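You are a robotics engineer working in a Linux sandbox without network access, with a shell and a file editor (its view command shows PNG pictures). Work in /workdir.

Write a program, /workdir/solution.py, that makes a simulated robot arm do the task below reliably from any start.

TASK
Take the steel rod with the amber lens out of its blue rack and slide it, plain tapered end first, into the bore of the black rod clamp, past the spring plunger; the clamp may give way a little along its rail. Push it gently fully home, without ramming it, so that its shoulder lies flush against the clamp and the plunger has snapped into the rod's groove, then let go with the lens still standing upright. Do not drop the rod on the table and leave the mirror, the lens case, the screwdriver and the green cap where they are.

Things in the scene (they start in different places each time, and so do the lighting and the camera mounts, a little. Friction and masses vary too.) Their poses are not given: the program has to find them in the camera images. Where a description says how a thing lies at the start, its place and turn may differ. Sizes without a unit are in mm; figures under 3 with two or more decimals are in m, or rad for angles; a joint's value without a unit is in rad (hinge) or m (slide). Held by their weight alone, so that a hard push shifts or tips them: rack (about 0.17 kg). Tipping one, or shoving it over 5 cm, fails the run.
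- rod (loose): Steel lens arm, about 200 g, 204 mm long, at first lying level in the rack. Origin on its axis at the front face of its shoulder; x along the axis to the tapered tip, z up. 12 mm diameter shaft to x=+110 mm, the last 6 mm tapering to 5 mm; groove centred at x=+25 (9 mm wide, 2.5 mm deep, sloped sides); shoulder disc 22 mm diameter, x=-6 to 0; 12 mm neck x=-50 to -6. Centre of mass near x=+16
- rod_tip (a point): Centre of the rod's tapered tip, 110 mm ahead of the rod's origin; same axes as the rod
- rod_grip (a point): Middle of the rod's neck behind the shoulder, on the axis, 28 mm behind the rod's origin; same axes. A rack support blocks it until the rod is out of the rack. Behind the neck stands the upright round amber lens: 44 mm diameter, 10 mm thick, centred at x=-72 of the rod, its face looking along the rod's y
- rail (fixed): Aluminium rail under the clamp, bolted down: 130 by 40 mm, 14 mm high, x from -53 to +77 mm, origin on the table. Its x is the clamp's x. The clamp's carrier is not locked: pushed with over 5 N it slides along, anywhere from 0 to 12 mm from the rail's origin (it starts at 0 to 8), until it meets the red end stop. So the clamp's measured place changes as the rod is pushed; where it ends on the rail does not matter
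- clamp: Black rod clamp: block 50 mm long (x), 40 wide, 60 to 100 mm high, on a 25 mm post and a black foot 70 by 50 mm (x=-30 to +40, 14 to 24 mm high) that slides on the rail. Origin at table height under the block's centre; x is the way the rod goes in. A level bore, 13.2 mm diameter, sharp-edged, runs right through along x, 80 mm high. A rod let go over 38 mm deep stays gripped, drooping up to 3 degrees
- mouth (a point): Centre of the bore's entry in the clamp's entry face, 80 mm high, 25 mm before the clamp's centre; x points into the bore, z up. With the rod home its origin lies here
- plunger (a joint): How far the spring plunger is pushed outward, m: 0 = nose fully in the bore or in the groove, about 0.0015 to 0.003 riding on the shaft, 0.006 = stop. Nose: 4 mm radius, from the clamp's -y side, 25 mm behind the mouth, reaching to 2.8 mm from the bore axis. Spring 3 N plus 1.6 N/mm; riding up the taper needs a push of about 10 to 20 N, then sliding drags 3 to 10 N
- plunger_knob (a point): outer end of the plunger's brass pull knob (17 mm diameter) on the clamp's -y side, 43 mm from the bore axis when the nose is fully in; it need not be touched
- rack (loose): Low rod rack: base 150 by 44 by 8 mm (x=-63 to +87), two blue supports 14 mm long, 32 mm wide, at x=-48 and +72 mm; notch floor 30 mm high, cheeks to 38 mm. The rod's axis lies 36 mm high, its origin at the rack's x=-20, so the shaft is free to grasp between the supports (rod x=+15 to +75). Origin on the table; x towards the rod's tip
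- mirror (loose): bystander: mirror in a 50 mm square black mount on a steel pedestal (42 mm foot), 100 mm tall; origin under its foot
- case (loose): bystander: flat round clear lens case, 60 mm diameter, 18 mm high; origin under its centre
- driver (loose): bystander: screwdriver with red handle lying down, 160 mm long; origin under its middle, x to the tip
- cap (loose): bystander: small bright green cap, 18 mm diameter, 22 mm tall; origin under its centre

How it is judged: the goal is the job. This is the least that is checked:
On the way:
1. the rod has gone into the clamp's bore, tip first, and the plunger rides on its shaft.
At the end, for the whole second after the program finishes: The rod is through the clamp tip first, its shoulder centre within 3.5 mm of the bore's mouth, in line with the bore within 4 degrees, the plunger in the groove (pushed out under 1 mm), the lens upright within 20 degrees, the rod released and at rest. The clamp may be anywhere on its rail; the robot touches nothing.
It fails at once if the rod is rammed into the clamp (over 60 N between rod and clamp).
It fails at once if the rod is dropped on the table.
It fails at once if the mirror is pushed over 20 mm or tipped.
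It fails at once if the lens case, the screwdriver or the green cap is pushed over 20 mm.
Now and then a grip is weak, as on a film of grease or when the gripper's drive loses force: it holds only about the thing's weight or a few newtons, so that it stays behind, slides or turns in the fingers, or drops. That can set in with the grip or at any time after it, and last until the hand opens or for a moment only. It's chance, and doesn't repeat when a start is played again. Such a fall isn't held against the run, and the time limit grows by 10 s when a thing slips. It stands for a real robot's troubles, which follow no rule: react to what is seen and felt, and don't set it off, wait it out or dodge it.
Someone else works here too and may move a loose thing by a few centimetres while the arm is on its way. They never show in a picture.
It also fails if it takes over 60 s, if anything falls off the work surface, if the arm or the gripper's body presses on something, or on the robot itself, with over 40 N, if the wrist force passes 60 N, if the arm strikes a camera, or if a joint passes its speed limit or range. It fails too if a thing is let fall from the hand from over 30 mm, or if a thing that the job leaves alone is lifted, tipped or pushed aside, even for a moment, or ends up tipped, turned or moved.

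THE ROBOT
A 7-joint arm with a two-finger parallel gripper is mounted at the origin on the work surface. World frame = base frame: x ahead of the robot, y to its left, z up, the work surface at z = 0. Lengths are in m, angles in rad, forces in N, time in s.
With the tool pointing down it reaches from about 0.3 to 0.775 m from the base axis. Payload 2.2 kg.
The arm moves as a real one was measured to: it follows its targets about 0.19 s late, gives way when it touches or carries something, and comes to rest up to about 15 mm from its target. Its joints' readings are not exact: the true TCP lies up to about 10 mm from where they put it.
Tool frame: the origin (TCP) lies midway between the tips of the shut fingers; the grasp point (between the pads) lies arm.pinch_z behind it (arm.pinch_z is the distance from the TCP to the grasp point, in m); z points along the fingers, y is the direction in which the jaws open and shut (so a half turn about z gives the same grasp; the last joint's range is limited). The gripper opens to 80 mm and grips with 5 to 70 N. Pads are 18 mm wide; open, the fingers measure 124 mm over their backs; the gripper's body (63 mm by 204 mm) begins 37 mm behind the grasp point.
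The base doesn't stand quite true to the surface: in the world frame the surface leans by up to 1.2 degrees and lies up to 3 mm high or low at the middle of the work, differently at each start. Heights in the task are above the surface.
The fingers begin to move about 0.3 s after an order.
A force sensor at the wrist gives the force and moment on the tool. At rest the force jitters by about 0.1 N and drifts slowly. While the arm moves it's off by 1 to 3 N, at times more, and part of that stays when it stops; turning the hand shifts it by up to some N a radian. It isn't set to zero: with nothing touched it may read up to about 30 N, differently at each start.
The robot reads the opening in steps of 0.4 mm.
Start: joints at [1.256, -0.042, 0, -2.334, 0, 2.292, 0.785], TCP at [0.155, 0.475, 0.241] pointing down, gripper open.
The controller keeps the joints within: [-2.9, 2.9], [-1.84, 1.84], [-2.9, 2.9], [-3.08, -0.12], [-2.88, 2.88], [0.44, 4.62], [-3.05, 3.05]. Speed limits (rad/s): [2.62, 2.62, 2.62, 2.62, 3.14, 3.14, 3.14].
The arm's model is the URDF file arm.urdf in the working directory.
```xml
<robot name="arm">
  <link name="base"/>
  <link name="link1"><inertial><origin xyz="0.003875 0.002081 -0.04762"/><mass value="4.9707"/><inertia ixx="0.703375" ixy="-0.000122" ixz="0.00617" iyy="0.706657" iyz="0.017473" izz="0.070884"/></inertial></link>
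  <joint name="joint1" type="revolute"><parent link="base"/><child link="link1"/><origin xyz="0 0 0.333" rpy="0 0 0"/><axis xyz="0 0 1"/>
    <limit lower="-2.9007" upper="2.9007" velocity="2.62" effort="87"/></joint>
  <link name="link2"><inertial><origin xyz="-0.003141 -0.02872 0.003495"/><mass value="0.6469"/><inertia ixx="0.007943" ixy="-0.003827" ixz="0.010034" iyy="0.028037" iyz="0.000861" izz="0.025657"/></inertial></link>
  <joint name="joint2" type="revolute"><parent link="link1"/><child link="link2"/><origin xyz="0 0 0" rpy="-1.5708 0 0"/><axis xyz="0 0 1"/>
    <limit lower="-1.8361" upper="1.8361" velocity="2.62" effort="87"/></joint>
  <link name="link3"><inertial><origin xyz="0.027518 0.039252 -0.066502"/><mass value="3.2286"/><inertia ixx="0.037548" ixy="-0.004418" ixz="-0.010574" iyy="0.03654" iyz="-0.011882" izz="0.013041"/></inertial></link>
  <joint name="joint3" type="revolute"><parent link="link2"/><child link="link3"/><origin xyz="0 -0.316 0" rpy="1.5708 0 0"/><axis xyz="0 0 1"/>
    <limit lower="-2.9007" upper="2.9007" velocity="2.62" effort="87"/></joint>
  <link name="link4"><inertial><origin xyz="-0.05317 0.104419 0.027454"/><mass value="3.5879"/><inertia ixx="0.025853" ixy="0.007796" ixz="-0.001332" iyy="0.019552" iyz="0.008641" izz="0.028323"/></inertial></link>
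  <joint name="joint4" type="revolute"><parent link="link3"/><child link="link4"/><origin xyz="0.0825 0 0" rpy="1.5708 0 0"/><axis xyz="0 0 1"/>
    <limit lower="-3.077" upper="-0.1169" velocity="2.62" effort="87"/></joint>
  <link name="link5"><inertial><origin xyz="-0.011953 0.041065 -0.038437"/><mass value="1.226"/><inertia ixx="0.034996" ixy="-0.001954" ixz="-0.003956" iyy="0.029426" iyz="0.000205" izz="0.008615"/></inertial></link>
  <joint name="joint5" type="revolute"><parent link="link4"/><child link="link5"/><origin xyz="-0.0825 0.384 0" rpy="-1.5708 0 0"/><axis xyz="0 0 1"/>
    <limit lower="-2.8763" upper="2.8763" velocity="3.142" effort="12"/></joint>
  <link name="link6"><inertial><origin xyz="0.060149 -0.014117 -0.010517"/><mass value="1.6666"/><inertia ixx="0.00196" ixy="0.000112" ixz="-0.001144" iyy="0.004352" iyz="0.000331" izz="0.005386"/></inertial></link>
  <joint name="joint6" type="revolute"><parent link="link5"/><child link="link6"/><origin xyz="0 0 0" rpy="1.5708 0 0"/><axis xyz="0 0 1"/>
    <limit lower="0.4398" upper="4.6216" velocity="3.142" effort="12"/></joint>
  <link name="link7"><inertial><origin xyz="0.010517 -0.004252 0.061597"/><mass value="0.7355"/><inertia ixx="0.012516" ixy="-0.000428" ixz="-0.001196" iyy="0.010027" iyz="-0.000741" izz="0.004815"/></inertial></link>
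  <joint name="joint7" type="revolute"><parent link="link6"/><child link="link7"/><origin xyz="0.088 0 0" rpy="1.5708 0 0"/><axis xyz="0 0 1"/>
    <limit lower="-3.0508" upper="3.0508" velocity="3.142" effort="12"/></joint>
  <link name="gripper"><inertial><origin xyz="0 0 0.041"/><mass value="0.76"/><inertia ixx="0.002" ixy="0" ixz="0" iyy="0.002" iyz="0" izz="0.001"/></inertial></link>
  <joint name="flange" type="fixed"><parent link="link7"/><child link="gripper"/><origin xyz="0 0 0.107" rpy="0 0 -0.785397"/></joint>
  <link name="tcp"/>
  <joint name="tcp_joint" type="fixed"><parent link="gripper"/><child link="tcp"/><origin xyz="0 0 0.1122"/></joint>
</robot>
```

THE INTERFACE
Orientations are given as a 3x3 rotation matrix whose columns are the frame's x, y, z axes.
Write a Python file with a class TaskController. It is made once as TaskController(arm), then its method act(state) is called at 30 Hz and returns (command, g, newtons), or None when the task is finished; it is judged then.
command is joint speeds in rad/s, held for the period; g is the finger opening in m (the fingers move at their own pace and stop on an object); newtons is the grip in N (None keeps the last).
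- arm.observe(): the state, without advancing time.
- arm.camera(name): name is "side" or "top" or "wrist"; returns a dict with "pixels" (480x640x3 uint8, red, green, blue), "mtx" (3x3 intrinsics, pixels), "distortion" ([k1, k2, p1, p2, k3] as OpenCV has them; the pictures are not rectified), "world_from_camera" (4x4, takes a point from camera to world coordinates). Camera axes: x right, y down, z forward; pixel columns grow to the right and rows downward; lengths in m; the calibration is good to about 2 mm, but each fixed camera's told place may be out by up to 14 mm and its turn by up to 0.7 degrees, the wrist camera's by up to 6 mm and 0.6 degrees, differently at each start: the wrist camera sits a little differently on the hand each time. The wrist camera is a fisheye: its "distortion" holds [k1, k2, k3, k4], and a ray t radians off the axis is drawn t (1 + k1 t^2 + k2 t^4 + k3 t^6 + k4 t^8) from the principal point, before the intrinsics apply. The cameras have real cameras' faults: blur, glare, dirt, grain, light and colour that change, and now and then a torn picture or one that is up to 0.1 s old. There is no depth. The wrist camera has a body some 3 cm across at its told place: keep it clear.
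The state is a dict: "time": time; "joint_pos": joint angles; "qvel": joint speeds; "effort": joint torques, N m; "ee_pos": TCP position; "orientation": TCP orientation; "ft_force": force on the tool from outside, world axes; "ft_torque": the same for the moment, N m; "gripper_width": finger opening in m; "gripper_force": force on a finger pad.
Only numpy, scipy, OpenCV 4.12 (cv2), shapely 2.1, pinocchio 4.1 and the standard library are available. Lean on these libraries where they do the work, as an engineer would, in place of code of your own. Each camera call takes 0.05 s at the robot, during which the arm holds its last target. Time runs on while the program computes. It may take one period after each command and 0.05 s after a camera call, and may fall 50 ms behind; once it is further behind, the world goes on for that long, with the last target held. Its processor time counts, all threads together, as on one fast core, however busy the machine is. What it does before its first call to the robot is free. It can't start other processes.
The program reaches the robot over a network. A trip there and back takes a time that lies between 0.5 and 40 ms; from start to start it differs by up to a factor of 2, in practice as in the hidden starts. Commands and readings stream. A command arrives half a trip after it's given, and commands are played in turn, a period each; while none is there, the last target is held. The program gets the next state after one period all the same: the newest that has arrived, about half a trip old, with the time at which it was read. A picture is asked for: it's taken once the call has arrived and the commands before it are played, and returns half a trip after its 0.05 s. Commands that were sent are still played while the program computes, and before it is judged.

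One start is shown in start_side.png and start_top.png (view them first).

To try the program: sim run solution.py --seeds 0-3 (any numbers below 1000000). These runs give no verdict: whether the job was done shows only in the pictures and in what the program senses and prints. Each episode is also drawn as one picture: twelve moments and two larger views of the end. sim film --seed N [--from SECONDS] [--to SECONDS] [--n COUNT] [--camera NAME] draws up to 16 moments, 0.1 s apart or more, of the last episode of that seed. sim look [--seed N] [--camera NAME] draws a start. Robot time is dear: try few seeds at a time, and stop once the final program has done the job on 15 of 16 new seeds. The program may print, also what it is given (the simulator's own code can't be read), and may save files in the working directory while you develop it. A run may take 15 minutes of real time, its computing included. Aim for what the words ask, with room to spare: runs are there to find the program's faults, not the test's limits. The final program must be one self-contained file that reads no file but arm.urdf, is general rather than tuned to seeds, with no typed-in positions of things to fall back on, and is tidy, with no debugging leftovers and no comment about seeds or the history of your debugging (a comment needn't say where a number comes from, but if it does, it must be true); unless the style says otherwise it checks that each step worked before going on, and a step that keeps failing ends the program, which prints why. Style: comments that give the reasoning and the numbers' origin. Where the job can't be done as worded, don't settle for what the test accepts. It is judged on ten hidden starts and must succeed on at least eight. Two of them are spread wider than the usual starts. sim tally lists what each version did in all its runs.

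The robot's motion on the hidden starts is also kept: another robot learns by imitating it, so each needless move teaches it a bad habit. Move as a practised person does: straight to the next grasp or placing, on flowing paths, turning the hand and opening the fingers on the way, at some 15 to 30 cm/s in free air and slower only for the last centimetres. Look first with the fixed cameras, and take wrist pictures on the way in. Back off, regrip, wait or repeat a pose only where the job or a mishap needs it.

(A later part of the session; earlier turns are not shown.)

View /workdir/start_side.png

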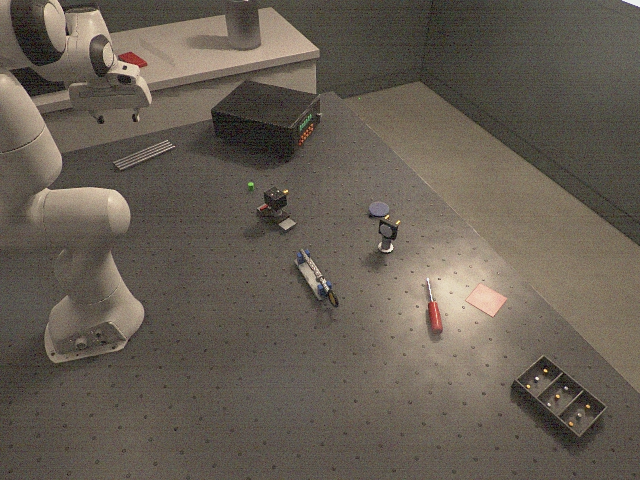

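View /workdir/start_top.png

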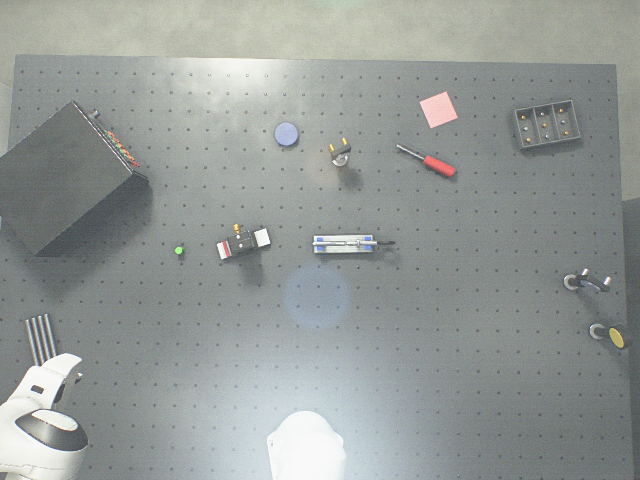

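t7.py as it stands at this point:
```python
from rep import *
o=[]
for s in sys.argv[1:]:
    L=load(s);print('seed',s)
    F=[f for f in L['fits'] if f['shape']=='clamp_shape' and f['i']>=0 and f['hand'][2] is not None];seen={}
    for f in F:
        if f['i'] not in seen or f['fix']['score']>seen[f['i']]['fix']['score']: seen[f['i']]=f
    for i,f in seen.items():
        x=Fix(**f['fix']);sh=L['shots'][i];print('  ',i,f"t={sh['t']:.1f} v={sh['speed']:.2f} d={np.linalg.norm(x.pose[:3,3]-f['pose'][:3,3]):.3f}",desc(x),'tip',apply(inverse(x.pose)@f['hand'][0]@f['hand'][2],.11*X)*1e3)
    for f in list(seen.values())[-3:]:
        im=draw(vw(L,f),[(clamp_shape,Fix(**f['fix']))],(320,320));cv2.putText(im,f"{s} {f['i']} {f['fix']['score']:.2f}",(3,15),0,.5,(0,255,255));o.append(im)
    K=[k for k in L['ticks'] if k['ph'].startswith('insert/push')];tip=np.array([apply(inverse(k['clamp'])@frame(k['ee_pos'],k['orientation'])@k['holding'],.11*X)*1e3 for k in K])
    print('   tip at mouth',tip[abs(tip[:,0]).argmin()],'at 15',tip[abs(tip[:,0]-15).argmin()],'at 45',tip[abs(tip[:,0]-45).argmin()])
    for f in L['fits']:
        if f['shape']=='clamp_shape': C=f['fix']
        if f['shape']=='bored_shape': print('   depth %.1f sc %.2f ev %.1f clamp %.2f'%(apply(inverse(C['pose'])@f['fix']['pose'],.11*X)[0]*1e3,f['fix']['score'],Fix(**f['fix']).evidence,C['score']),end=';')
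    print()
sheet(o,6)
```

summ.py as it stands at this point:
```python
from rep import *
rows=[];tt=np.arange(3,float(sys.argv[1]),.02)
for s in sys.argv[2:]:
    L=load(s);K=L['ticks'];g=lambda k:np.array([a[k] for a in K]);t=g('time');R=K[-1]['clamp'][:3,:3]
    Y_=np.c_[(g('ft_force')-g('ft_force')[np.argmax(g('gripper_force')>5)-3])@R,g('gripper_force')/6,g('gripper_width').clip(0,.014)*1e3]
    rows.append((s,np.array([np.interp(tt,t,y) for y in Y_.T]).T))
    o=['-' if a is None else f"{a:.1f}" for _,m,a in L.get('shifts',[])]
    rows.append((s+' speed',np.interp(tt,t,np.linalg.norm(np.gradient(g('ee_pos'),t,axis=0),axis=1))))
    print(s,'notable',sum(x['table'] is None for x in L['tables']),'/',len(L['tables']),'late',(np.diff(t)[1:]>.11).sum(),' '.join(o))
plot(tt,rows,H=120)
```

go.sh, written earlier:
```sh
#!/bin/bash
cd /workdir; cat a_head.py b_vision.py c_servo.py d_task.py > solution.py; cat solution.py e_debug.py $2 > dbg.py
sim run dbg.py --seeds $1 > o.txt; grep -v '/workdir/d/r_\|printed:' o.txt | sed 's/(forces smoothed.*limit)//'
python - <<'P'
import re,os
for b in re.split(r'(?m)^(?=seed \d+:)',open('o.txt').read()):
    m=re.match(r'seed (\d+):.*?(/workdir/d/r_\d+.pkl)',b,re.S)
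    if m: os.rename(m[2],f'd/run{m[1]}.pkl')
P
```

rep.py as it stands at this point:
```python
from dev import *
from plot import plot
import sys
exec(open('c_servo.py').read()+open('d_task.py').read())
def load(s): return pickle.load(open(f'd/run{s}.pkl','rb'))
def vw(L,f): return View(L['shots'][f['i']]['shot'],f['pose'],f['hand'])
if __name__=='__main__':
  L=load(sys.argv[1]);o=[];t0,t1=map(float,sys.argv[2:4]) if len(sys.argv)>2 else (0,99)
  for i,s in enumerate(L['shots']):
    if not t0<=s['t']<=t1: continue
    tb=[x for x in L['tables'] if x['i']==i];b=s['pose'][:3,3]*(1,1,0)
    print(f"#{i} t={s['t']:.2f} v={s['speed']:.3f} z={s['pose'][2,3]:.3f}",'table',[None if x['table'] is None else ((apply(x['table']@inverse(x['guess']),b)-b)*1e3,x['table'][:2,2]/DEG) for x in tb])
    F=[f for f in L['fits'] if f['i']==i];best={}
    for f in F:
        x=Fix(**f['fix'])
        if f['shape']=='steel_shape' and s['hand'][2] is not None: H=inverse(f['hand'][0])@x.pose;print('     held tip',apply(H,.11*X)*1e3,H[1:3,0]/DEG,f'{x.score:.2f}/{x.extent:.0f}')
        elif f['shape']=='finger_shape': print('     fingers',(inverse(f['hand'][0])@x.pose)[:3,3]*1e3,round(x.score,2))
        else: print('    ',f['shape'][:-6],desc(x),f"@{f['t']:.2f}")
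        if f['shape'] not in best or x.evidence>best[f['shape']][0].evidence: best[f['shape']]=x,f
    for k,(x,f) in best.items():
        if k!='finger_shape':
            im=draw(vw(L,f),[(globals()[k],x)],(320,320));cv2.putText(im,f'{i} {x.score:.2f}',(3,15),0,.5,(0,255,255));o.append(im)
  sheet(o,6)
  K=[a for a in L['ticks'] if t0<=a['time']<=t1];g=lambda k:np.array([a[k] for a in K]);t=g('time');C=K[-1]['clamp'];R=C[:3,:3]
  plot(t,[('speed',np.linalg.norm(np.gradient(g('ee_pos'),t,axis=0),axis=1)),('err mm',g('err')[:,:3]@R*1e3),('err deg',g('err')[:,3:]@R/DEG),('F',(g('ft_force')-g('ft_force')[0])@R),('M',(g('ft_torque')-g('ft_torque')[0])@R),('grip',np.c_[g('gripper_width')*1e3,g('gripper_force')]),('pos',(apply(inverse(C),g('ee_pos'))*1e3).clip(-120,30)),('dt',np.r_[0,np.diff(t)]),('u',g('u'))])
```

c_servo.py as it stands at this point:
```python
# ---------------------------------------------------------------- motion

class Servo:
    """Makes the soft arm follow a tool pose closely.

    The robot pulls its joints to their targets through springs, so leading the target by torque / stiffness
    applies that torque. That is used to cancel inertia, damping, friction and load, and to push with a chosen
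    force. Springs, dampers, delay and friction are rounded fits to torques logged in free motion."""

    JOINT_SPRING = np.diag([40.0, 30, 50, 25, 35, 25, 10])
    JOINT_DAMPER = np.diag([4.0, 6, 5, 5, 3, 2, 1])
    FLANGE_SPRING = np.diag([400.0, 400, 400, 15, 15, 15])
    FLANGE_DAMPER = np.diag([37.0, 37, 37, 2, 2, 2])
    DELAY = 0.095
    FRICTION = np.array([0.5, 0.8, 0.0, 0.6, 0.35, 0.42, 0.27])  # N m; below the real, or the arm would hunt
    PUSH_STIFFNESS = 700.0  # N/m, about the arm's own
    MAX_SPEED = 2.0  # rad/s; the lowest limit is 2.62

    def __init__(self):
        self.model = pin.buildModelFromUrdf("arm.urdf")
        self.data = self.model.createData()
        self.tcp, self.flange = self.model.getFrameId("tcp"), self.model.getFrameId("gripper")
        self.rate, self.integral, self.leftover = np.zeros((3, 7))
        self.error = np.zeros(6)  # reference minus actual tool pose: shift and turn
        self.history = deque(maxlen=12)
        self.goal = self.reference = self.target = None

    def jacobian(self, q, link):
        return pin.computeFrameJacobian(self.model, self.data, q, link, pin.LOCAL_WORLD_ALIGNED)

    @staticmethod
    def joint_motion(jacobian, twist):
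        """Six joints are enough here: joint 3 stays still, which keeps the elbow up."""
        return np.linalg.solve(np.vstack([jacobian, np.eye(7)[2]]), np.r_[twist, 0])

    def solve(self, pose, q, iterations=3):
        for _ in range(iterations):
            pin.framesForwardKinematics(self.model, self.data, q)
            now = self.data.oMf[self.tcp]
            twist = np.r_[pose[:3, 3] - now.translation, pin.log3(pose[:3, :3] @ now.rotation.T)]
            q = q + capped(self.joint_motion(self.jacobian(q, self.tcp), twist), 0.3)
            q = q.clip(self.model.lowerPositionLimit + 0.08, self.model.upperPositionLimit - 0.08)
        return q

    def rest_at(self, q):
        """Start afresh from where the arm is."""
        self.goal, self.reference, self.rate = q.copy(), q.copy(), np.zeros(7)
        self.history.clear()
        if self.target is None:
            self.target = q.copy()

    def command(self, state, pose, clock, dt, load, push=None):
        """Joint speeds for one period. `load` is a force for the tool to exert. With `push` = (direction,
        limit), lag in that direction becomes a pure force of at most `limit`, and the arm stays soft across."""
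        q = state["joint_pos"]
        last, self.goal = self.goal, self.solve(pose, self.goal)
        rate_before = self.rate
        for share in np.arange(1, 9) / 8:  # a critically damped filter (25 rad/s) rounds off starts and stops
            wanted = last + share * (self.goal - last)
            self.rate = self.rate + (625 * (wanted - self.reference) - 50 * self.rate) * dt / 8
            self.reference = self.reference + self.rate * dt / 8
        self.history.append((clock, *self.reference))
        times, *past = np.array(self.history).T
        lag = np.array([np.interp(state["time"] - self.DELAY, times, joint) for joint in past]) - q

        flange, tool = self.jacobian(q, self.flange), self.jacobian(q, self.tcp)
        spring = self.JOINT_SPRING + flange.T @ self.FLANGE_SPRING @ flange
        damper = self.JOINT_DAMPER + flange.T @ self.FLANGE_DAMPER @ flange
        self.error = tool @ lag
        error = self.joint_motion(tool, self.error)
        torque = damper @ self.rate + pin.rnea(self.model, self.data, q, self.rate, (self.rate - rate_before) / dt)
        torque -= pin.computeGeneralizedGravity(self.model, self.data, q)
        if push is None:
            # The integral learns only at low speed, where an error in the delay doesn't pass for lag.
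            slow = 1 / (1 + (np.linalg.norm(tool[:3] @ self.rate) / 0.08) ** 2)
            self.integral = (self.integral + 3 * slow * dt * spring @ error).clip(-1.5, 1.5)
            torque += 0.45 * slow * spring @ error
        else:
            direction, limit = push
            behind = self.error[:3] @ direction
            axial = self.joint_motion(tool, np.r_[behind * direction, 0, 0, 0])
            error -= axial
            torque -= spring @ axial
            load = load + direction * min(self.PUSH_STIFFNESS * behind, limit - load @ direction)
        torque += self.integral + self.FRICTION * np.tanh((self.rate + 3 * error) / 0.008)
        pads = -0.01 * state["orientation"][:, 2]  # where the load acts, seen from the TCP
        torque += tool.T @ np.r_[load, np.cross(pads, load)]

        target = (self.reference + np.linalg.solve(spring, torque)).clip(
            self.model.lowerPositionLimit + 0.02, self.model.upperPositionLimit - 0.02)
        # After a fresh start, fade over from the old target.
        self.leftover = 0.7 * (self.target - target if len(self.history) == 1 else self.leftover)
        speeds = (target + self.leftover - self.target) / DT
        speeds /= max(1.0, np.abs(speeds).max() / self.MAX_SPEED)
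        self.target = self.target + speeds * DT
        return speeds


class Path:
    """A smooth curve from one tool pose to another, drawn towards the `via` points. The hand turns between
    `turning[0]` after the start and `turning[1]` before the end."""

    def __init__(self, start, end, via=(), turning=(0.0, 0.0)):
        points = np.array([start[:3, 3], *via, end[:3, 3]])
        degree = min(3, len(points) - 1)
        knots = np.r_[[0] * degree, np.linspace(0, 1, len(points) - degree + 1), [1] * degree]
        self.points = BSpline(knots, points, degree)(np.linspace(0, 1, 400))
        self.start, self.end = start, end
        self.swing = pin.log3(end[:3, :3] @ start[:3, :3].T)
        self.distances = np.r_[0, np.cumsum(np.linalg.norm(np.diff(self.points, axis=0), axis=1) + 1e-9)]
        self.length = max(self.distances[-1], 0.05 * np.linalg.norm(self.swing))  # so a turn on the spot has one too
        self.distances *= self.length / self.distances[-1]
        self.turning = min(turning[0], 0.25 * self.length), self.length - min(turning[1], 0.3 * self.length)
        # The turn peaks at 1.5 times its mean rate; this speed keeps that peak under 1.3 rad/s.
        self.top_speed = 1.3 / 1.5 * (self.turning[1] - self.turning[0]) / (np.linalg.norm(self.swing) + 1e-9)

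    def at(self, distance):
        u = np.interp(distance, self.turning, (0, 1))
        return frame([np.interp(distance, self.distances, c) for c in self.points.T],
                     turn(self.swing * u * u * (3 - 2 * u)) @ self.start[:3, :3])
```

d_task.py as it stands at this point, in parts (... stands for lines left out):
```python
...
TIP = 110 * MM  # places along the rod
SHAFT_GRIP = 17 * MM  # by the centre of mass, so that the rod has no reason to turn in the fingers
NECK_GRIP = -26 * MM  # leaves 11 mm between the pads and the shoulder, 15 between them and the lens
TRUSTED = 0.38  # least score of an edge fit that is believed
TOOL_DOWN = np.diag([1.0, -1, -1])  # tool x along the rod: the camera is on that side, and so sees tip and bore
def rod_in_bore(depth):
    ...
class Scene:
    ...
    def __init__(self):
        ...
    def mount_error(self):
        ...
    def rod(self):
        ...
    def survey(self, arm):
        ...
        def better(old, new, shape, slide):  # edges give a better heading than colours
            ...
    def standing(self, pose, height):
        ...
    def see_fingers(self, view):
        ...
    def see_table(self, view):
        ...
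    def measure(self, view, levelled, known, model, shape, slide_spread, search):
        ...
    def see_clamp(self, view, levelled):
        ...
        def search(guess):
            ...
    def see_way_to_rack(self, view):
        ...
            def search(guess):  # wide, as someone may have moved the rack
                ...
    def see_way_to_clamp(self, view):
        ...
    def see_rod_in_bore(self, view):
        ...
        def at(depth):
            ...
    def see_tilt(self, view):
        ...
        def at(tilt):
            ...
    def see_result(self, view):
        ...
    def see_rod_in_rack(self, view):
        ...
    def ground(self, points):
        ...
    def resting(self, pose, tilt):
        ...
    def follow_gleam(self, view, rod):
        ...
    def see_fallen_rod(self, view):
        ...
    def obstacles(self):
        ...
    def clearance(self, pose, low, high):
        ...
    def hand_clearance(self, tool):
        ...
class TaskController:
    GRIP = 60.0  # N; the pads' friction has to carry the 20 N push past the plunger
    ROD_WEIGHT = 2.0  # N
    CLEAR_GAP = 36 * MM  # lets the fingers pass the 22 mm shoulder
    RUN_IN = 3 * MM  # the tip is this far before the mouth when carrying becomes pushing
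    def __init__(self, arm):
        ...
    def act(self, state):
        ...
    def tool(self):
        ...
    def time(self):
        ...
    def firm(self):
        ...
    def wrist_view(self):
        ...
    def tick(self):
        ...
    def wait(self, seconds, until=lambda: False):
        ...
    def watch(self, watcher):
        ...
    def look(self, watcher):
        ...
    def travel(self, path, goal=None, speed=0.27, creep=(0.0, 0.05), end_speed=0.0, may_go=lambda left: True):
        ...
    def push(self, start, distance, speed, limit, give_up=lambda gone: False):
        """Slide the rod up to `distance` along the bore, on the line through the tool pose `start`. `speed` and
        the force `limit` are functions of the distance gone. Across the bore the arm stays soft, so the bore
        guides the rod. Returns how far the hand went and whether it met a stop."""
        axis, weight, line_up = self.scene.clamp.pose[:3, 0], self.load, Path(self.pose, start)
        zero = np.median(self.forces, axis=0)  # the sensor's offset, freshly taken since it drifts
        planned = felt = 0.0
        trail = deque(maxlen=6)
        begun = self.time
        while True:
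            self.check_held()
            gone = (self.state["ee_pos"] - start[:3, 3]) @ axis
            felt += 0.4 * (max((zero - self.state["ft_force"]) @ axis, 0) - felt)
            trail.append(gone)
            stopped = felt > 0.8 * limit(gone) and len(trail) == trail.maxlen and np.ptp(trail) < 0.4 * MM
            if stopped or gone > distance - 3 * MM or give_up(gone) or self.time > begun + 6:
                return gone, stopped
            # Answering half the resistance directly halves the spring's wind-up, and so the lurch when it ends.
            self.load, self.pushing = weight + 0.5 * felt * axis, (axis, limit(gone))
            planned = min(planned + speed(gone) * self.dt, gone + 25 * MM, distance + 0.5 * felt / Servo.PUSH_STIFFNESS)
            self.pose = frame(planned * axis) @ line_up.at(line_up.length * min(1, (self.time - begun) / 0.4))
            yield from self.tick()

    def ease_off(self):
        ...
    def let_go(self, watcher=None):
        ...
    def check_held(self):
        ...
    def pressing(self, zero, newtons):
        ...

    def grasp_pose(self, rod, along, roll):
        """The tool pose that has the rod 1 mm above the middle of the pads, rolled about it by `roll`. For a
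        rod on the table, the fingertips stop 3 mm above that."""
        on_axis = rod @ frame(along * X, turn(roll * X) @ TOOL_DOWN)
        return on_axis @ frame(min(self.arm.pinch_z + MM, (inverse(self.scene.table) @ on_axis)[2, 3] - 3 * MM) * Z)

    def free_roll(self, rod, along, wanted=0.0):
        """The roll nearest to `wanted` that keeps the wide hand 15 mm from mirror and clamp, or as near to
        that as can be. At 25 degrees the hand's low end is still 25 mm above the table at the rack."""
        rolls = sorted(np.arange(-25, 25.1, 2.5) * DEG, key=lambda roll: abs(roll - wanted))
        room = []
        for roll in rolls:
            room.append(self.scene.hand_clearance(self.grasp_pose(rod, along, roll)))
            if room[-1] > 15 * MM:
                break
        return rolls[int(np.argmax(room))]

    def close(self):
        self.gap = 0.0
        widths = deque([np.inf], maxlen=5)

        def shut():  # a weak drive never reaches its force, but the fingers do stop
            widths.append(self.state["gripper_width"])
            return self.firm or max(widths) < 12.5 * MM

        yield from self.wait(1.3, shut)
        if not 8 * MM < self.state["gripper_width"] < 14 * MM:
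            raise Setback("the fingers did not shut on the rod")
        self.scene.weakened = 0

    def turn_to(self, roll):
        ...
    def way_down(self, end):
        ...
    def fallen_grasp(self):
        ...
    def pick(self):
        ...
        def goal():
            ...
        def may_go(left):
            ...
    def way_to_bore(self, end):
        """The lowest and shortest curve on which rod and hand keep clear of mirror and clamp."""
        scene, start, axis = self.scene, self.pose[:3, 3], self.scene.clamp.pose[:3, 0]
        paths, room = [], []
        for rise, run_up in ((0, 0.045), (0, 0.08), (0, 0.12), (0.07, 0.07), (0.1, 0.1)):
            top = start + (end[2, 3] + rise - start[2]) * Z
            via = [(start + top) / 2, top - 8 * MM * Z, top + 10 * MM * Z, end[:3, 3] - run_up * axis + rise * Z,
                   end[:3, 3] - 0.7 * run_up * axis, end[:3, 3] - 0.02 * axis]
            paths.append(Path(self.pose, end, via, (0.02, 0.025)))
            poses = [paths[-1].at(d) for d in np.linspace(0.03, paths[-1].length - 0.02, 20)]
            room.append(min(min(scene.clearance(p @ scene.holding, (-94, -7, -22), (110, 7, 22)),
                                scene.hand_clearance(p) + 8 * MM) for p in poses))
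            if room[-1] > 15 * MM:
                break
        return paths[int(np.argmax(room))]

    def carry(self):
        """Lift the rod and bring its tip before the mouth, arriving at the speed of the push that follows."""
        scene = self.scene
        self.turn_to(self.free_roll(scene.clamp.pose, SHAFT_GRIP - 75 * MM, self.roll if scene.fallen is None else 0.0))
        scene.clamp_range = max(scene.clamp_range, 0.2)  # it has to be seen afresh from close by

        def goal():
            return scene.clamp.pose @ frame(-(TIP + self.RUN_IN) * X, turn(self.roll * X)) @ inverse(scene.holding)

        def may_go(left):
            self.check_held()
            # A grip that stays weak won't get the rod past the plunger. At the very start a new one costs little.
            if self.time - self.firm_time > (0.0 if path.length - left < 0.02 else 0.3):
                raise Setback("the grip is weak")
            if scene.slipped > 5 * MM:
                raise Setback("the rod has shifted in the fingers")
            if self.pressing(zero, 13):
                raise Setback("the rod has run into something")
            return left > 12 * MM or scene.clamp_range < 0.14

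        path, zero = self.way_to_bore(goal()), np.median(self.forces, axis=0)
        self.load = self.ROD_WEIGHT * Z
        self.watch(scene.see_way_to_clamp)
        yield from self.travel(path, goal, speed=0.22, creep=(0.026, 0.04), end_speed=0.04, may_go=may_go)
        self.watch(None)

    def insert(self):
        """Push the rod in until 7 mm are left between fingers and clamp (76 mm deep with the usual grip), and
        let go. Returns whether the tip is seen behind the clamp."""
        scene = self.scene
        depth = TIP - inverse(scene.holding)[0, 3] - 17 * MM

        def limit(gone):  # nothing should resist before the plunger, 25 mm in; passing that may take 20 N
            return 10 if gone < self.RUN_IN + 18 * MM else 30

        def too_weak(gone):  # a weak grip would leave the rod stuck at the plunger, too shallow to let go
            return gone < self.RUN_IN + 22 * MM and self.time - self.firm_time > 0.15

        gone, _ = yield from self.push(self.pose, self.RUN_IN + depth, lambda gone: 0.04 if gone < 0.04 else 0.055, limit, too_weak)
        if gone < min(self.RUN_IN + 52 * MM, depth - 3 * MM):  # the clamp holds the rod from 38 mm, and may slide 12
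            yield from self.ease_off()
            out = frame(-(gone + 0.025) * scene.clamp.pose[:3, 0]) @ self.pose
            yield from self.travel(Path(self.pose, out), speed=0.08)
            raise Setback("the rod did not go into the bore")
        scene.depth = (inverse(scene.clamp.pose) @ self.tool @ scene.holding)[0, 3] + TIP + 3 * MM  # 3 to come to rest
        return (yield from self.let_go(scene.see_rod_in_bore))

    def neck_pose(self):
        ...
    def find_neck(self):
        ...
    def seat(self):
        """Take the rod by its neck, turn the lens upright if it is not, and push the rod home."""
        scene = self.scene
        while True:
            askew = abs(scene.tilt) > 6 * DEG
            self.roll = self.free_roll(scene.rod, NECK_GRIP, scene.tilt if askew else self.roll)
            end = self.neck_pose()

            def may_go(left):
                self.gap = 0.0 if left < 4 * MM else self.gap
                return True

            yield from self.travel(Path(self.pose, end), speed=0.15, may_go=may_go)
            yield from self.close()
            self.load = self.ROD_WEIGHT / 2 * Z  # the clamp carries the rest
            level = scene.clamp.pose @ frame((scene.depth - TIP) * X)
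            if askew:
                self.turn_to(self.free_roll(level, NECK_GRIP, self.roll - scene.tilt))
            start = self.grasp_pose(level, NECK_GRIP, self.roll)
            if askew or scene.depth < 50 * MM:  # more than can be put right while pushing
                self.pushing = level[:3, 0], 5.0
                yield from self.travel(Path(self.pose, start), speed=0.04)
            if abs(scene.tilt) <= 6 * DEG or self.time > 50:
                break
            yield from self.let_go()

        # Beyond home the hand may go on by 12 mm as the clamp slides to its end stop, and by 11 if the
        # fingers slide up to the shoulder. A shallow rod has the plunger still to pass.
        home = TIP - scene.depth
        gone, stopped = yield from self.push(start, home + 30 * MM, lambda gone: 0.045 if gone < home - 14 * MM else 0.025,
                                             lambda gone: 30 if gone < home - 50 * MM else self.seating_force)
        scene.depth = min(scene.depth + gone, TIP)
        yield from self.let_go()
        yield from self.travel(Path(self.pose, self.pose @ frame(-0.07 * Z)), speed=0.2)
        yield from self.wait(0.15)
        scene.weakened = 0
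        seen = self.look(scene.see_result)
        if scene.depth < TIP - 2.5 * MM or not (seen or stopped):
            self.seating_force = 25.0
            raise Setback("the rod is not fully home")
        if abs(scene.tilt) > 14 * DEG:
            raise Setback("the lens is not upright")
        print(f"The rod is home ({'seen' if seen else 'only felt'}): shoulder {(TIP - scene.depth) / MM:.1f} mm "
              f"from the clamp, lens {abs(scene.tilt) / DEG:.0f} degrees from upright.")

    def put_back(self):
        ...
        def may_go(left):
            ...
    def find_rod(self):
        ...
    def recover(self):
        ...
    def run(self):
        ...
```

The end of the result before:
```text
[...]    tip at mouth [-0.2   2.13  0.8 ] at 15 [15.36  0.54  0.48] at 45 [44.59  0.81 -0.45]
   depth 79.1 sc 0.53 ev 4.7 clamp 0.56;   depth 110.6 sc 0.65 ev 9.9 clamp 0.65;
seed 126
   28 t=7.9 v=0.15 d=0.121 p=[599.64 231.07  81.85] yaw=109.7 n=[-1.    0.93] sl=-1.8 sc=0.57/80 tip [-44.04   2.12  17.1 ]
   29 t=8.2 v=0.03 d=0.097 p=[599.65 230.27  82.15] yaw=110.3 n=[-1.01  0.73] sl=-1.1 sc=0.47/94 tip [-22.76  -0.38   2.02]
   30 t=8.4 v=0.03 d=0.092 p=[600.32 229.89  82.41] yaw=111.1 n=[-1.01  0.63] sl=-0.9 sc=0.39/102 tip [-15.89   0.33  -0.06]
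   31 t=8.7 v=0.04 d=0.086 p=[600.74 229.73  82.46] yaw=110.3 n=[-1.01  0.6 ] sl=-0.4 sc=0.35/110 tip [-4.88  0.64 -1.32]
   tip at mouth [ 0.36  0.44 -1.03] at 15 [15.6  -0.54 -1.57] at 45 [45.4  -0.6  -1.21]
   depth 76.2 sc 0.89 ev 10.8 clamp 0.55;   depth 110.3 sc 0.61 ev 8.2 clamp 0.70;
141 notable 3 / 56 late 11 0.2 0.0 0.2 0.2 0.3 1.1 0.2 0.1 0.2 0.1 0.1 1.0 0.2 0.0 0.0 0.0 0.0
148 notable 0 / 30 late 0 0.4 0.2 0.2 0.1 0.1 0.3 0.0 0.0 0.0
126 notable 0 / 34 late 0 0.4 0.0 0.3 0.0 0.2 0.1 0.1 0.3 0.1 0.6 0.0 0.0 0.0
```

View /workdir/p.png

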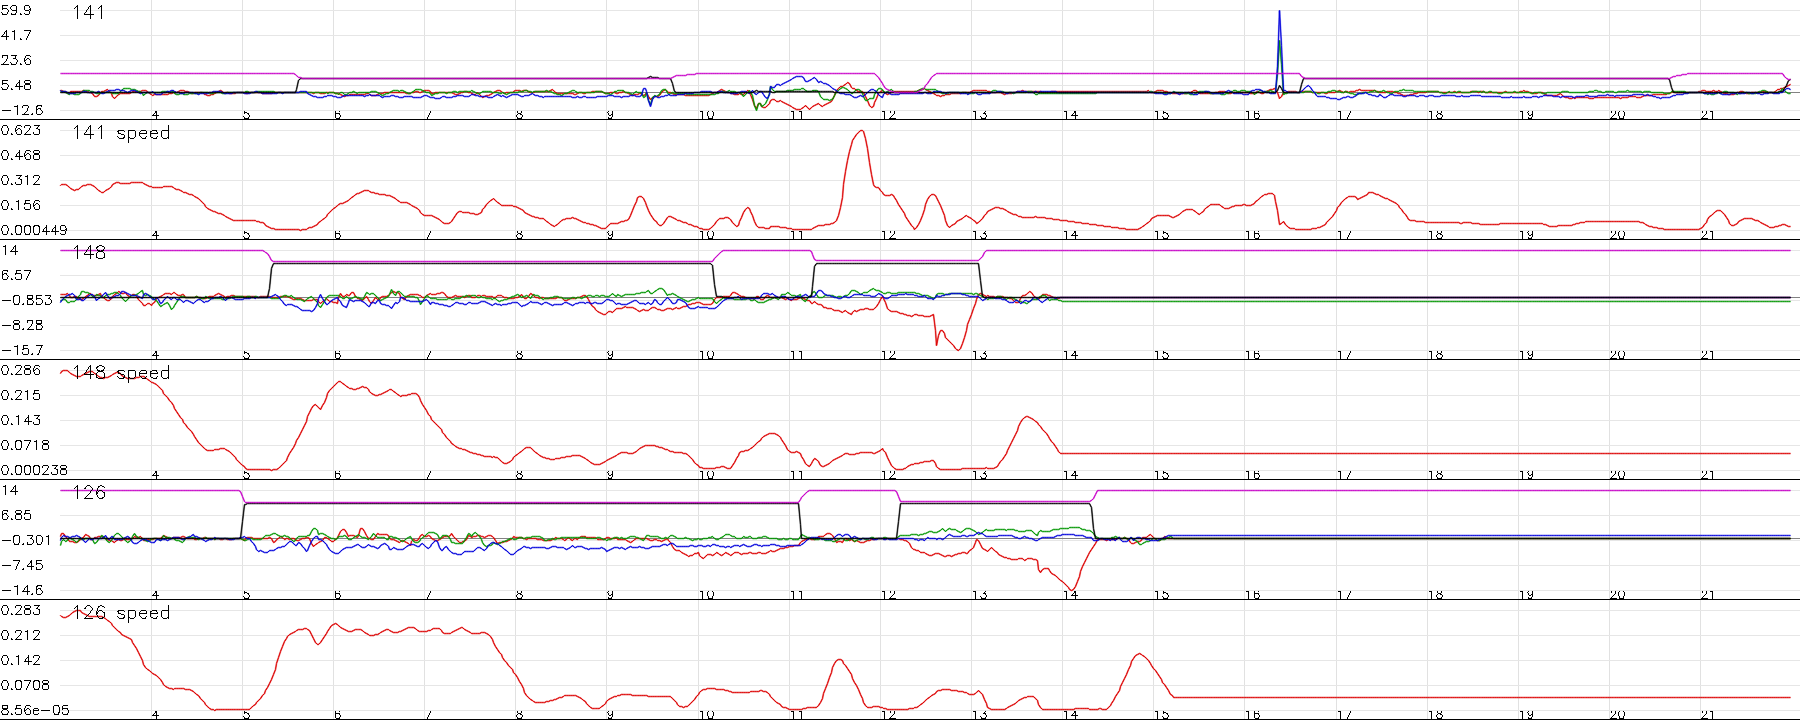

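```bash
cd /workdir; python - <<'E'
def rep(a,b):
    global s
    assert s.count(a)==1,(s.count(a),a)
    s=s.replace(a,b)
s=open('c_servo.py').read()
a=s.index("    def solve(");b=s.index("    def rest_at")
s=s[:a]+'''    def solve(self, pose, q, margin):
        """The joint angles near `q` for that tool pose, or None if there are none `margin` inside the limits."""
        for _ in range(25):
            pin.framesForwardKinematics(self.model, self.data, q)
            now = self.data.oMf[self.tcp]
            twist = np.r_[pose[:3, 3] - now.translation, pin.log3(pose[:3, :3] @ now.rotation.T)]
            if np.linalg.norm(twist) < 1e-6:
                room = np.minimum(q - self.model.lowerPositionLimit, self.model.upperPositionLimit - q)
                return q if room.min() > margin else None
            q = q + capped(self.joint_motion(self.jacobian(q, self.tcp), twist), 0.4)
        return None

    def reaches(self, pose):
        """With enough to spare for the way there and for leading the targets."""
        return self.solve(pose, self.goal, 0.25) is not None

'''+s[b:]
rep("        last, self.goal = self.goal, self.solve(pose, self.goal)\n","""        last, self.goal = self.goal, self.solve(pose, self.goal, 0.04)
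        if self.goal is None:
            raise Failure("the way leads out of the arm's reach")
""")
open('c_servo.py','w').write(s)
s=open('d_task.py').read()
a=s.index("    def free_roll");b=s.index("    def close(")
s=s[:a]+'''    def free_roll(self, rod, along, wanted=0.0, stroke=0.0):
        """The roll nearest to `wanted` that is within the arm's reach and keeps the wide hand 15 mm from mirror
        and clamp (or as near to that as can be), there and `stroke` further along the rod's line. At 25 degrees
        the hand's low end is still 25 mm above the table at the rack."""
        best, most = 0.0, -np.inf
        for roll in sorted(np.arange(-25, 25.1, 2.5) * DEG, key=lambda roll: abs(roll - wanted)):
            poses = [self.grasp_pose(rod, x, roll) for x in {along, along + stroke}]
            room = min(map(self.scene.hand_clearance, poses))
            if room > most and all(map(self.servo.reaches, poses)):
                best, most = roll, room
            if most > 15 * MM:
                break
        return best

'''+s[b:]
rep("self.turn_to(self.free_roll(scene.clamp.pose, SHAFT_GRIP - 75 * MM, self.roll if scene.fallen is None else 0.0))","self.turn_to(self.free_roll(scene.clamp.pose, -0.12, self.roll, 0.06))")
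rep("scene.tilt if askew else self.roll)","self.roll if not askew else scene.tilt)")
rep('''        while True:
            askew =''','''        for grips_left in reversed(range(4)):  # one grip turns the lens by 50 degrees at most
            askew =''')
rep("or self.time > 50:","or not grips_left:")
rep('''        if gone < min(self.RUN_IN + 52 * MM, depth - 3 * MM):  # the clamp holds the rod from 38 mm, and may slide 12
''','''        tip = apply(inverse(scene.clamp.pose) @ self.tool @ scene.holding, TIP * X)
        # The clamp holds the rod from 38 mm deep, and may have slid 12.
        if tip[0] < min(52 * MM, depth - 6 * MM) or np.hypot(*tip[1:]) > 12 * MM:
''')
rep("scene.depth = (inverse(scene.clamp.pose) @ self.tool @ scene.holding)[0, 3] + TIP + 3 * MM  # 3 to come to rest","scene.depth = tip[0] + 3 * MM  # the hand goes that much further as it comes to rest")
rep("np.linspace(0.03, paths[-1].length - 0.02, 20)","np.linspace(0.03, paths[-1].length - 0.02, 35)")
open('d_task.py','w').write(s)
E
python - <<'E'
from rep import *
S=Servo();S.rest_at(np.array([1.256,-.042,0,-2.334,0,2.292,.785]))
for p in ((.33,0,.07),(.38,0,.07),(.43,0,.07),(.5,0,.07),(.65,.1,.07),(.68,-.35,.026),(.35,-.45,.026)):
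  for yaw in (40,90,145): print(p,yaw,''.join('.#'[S.reaches(frame(p,turn(yaw*DEG*Z)@turn(r*DEG*X)@TOOL_DOWN))] for r in range(-25,26,5)))
E
./go.sh 141; ./go.sh 101;./go.sh 107;./go.sh 102; python t7.py 141 101 107 102; python summ.py 22 141 101 107 102
```

View /workdir/p.png

```text
(0.33, 0, 0.07) 40 ........###
(0.33, 0, 0.07) 90 ..#....####
(0.33, 0, 0.07) 145 ........###
(0.38, 0, 0.07) 40 ###########
(0.38, 0, 0.07) 90 ..#..######
(0.38, 0, 0.07) 145 ..#########
(0.43, 0, 0.07) 40 ###########
(0.43, 0, 0.07) 90 .##########
(0.43, 0, 0.07) 145 ..#########
(0.5, 0, 0.07) 40 ###########
(0.5, 0, 0.07) 90 ###########
(0.5, 0, 0.07) 145 .##########
(0.65, 0.1, 0.07) 40 ###########
(0.65, 0.1, 0.07) 90 ###########
(0.65, 0.1, 0.07) 145 ###########
(0.68, -0.35, 0.026) 40 ########...
(0.68, -0.35, 0.026) 90 ########...
(0.68, -0.35, 0.026) 145 ###########
(0.35, -0.45, 0.026) 40 .##########
(0.35, -0.45, 0.026) 90 #.#########
(0.35, -0.45, 0.026) 145 .....######
seed 141: ran (16.22 s, 0.67 s of it while the program computed)
  peaks : {'wrist_N': 14.24, 'joint_speed': 0.61}
    0.0:pick 4.8:carry 7.5:insert 9.8:seat The rod is home (seen): shoulder 0.2 mm from the clamp, lens 4 degrees from upright.
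    14.2: 
seed 141 drawn, picture: /workdir/pics/film_50_141.png
1 run
seed 101: ran (14.26 s, 0.17 s of it while the program computed)
  peaks : {'wrist_N': 14.46, 'joint_speed': 0.41}
    0.0:pick 4.7:carry 6.5:insert 8.9:seat The rod is home (seen): shoulder 0.0 mm from the clamp, lens 2 degrees from upright.
    12.8: 
seed 101 drawn, picture: /workdir/pics/film_51_101.png
1 run
seed 107: ran (35.91 s, 0.38 s of it while the program computed)
  peaks : {'wrist_N': 16.12, 'joint_speed': 0.57}
    0.0:pick 4.8:carry 8.8:insert At 10.5 s the rod did not go into the bore.
    10.5:recover/put_back 14.1:pick 14.7:carry 17.6:insert At 19.1 s the rod did not go into the bore.
    19.1:recover/put_back 22.6:pick 23.3:carry 26.2:insert 28.8:seat The rod is home (seen): shoulder 0.0 mm from the clamp, lens 11 degrees from upright.
    34.3: 
seed 107 drawn, picture: /workdir/pics/film_52_107.png
1 run
seed 102: ran (15.11 s, 0.23 s of it while the program computed)
  peaks : {'wrist_N': 15.09, 'joint_speed': 0.38}
    0.0:pick 4.7:carry 7.1:insert 9.5:seat The rod is home (only felt): shoulder 0.0 mm from the clamp, lens 2 degrees from upright.
    13.5: 
seed 102 drawn, picture: /workdir/pics/film_53_102.png
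1 run
seed 141
   25 t=6.8 v=0.08 d=0.086 p=[451.56  81.99  87.22] yaw=78.3 n=[-0.48  0.35] sl=-7.0 sc=0.35/101 tip [-18.99   8.77  -3.31]
   26 t=7.1 v=0.02 d=0.089 p=[451.62  80.35  87.71] yaw=77.7 n=[-0.49  0.13] sl=-4.2 sc=0.50/105 tip [-13.19   0.91   3.12]
   27 t=7.4 v=0.03 d=0.087 p=[451.48  80.31  87.71] yaw=78.1 n=[-0.49  0.12] sl=-4.1 sc=0.51/107 tip [-14.14   2.11   0.58]
   tip at mouth [-0.08  0.98  0.09] at 15 [15.17 -0.09  0.51] at 45 [44.92 -0.81  0.64]
   depth 76.0 sc 0.94 ev 11.7 clamp 0.57;   depth 106.1 sc 0.33 ev 1.7 clamp 0.66;   depth 68.9 sc 0.29 ev 1.3 clamp 0.66;   depth 70.2 sc 0.29 ev 1.3 clamp 0.66;   depth 109.8 sc 0.52 ev 6.5 clamp 0.66;   depth 106.1 sc 0.33 ev 1.7 clamp 0.66;
seed 101
   21 t=5.9 v=0.09 d=0.100 p=[548.59  97.    81.41] yaw=95.4 n=[-2.02  1.04] sl=-4.4 sc=0.37/70 tip [-39.69  -0.35  -2.69]
   22 t=6.2 v=0.04 d=0.096 p=[548.69  98.43  81.6 ] yaw=95.4 n=[-1.97  1.03] sl=-4.0 sc=0.49/84 tip [-28.84  -1.45   0.18]
   23 t=6.4 v=0.05 d=0.087 p=[549.83  97.15  81.97] yaw=95.8 n=[-2.01  0.99] sl=-2.7 sc=0.40/106 tip [-10.59   1.11  -0.68]
   tip at mouth [-0.55  0.68 -0.57] at 15 [15.55 -0.81  0.06] at 45 [45.09 -1.28  0.56]
   depth 76.7 sc 0.94 ev 11.7 clamp 0.58;   depth 110.1 sc 0.52 ev 6.1 clamp 0.73;
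seed 107
   27 t=7.5 v=0.04 d=0.120 p=[653.22  91.69  84.27] yaw=99.7 n=[-0.08  1.  ] sl=-4.9 sc=0.59/67 tip [-51.12  19.24  -0.33]
   28 t=7.7 v=0.02 d=0.115 p=[653.36  91.67  83.89] yaw=98.9 n=[-0.02  1.04] sl=-4.6 sc=0.58/89 tip [-39.02  18.67   3.03]
   29 t=8.0 v=0.09 d=0.103 p=[654.49  93.06  84.29] yaw=97.5 n=[-0.02  1.  ] sl=-7.0 sc=0.41/117 tip [-23.48   9.2    2.81]
   30 t=8.3 v=0.03 d=0.091 p=[653.88  91.4   84.33] yaw=99.3 n=[-0.12  0.94] sl=-4.2 sc=0.46/146 tip [-5.39  1.39  1.51]
   31 t=8.6 v=0.01 d=0.089 p=[653.88  91.02  84.61] yaw=99.9 n=[-0.1   0.91] sl=-3.4 sc=0.50/150 tip [-1.81 -2.05 -0.61]
   43 t=17.0 v=0.06 d=0.108 p=[651.84 101.13  84.49] yaw=100.5 n=[-0.04  0.59] sl=-5.6 sc=0.48/76 tip [-41.57   1.27   0.01]
   44 t=17.3 v=0.06 d=0.100 p=[651.55 100.73  84.54] yaw=100.7 n=[-0.08  0.57] sl=-6.9 sc=0.44/91 tip [-28.23  -0.92  -0.91]
   57 t=25.6 v=0.07 d=0.101 p=[652.63 100.39  84.91] yaw=100.6 n=[-0.06  0.32] sl=-13.9 sc=0.55/111 tip [-31.58   2.67   0.74]
   58 t=25.9 v=0.03 d=0.096 p=[652.95  99.31  84.95] yaw=100.5 n=[-0.07  0.21] sl=-12.6 sc=0.54/130 tip [-19.48   0.03  -0.15]
   tip at mouth [ 0.2  -0.52 -0.74] at 15 [15.31 -1.67  2.15] at 45 [45.24 -0.59 -0.82]
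   depth 80.7 sc 0.78 ev 6.8 clamp 0.54;   depth 110.1 sc 0.66 ev 9.4 clamp 0.63;
seed 102
   17 t=4.7 v=0.00 d=0.187 p=[428.32  30.07  81.06] yaw=82.6 n=[-1.05 -0.32] sl=-5.1 sc=0.71/63 tip [  17.3  -159.72  -44.03]
   18 t=5.0 v=0.10 d=0.190 p=[429.84  29.83  81.52] yaw=82.4 n=[-0.98 -0.41] sl=-5.2 sc=0.66/63 tip [  17.67 -162.08  -34.73]
   19 t=5.3 v=0.23 d=0.188 p=[433.49  29.81  81.67] yaw=81.9 n=[-1.02 -0.34] sl=-5.7 sc=0.40/84 tip [  11.39 -145.09   -0.08]
   20 t=5.5 v=0.22 d=0.153 p=[426.06  30.34  81.73] yaw=82.1 n=[-1.05 -0.28] sl=-4.9 sc=0.49/108 tip [  -4.36 -105.36   -0.84]
   21 t=5.8 v=0.23 d=0.127 p=[427.96  31.68  81.74] yaw=82.6 n=[-1.05 -0.25] sl=-5.3 sc=0.37/133 tip [-19.96 -66.85   0.03]
   22 t=6.1 v=0.17 d=0.113 p=[427.72  33.55  81.97] yaw=82.8 n=[-1.02 -0.27] sl=-6.3 sc=0.39/85 tip [-38.31 -20.78  -0.95]
   23 t=6.4 v=0.06 d=0.109 p=[427.27  36.59  82.39] yaw=81.5 n=[-1.03 -0.24] sl=-8.3 sc=0.42/82 tip [-36.76  -0.95   0.12]
   24 t=6.7 v=0.05 d=0.100 p=[426.23  33.74  82.58] yaw=83.1 n=[-1.   -0.38] sl=-5.5 sc=0.42/104 tip [-18.13   0.46   0.95]
   25 t=7.0 v=0.04 d=0.094 p=[427.12  34.08  82.56] yaw=83.1 n=[-1.08 -0.41] sl=-5.3 sc=0.38/114 tip [-4.62  0.68 -0.16]
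   tip at mouth [-0.38  0.19  0.28] at 15 [15.05  0.12  0.28] at 45 [45.55 -0.73  1.43]
   depth 75.7 sc 0.93 ev 8.7 clamp 0.61;   depth 106.8 sc 0.16 ev -1.7 clamp 0.70;   depth 70.2 sc 0.27 ev 0.8 clamp 0.70;   depth 69.3 sc 0.28 ev 0.8 clamp 0.70;   depth 69.8 sc 0.30 ev 1.6 clamp 0.70;   depth 69.7 sc 0.29 ev 1.3 clamp 0.70;
141 notable 0 / 30 late 0 0.1 0.1 0.2 0.2 0.1 0.2 0.0 0.1 0.0
101 notable 0 / 26 late 0 0.1 0.5 0.1 0.2 0.1 0.0
107 notable 0 / 62 late 0 0.1 0.1 0.0 0.1 0.1 0.1 0.1 0.4 0.0 0.1 0.1 2.5 0.0 0.4 0.1 0.1 0.1 0.1 0.1 0.1 0.0 0.0 0.0 0.1 0.2 0.1 0.2 0.3 0.2 0.3 0.0 0.0 0.0
102 notable 0 / 28 late 0 0.2 0.0 0.2 0.2 0.2 0.0 0.0 0.0
```

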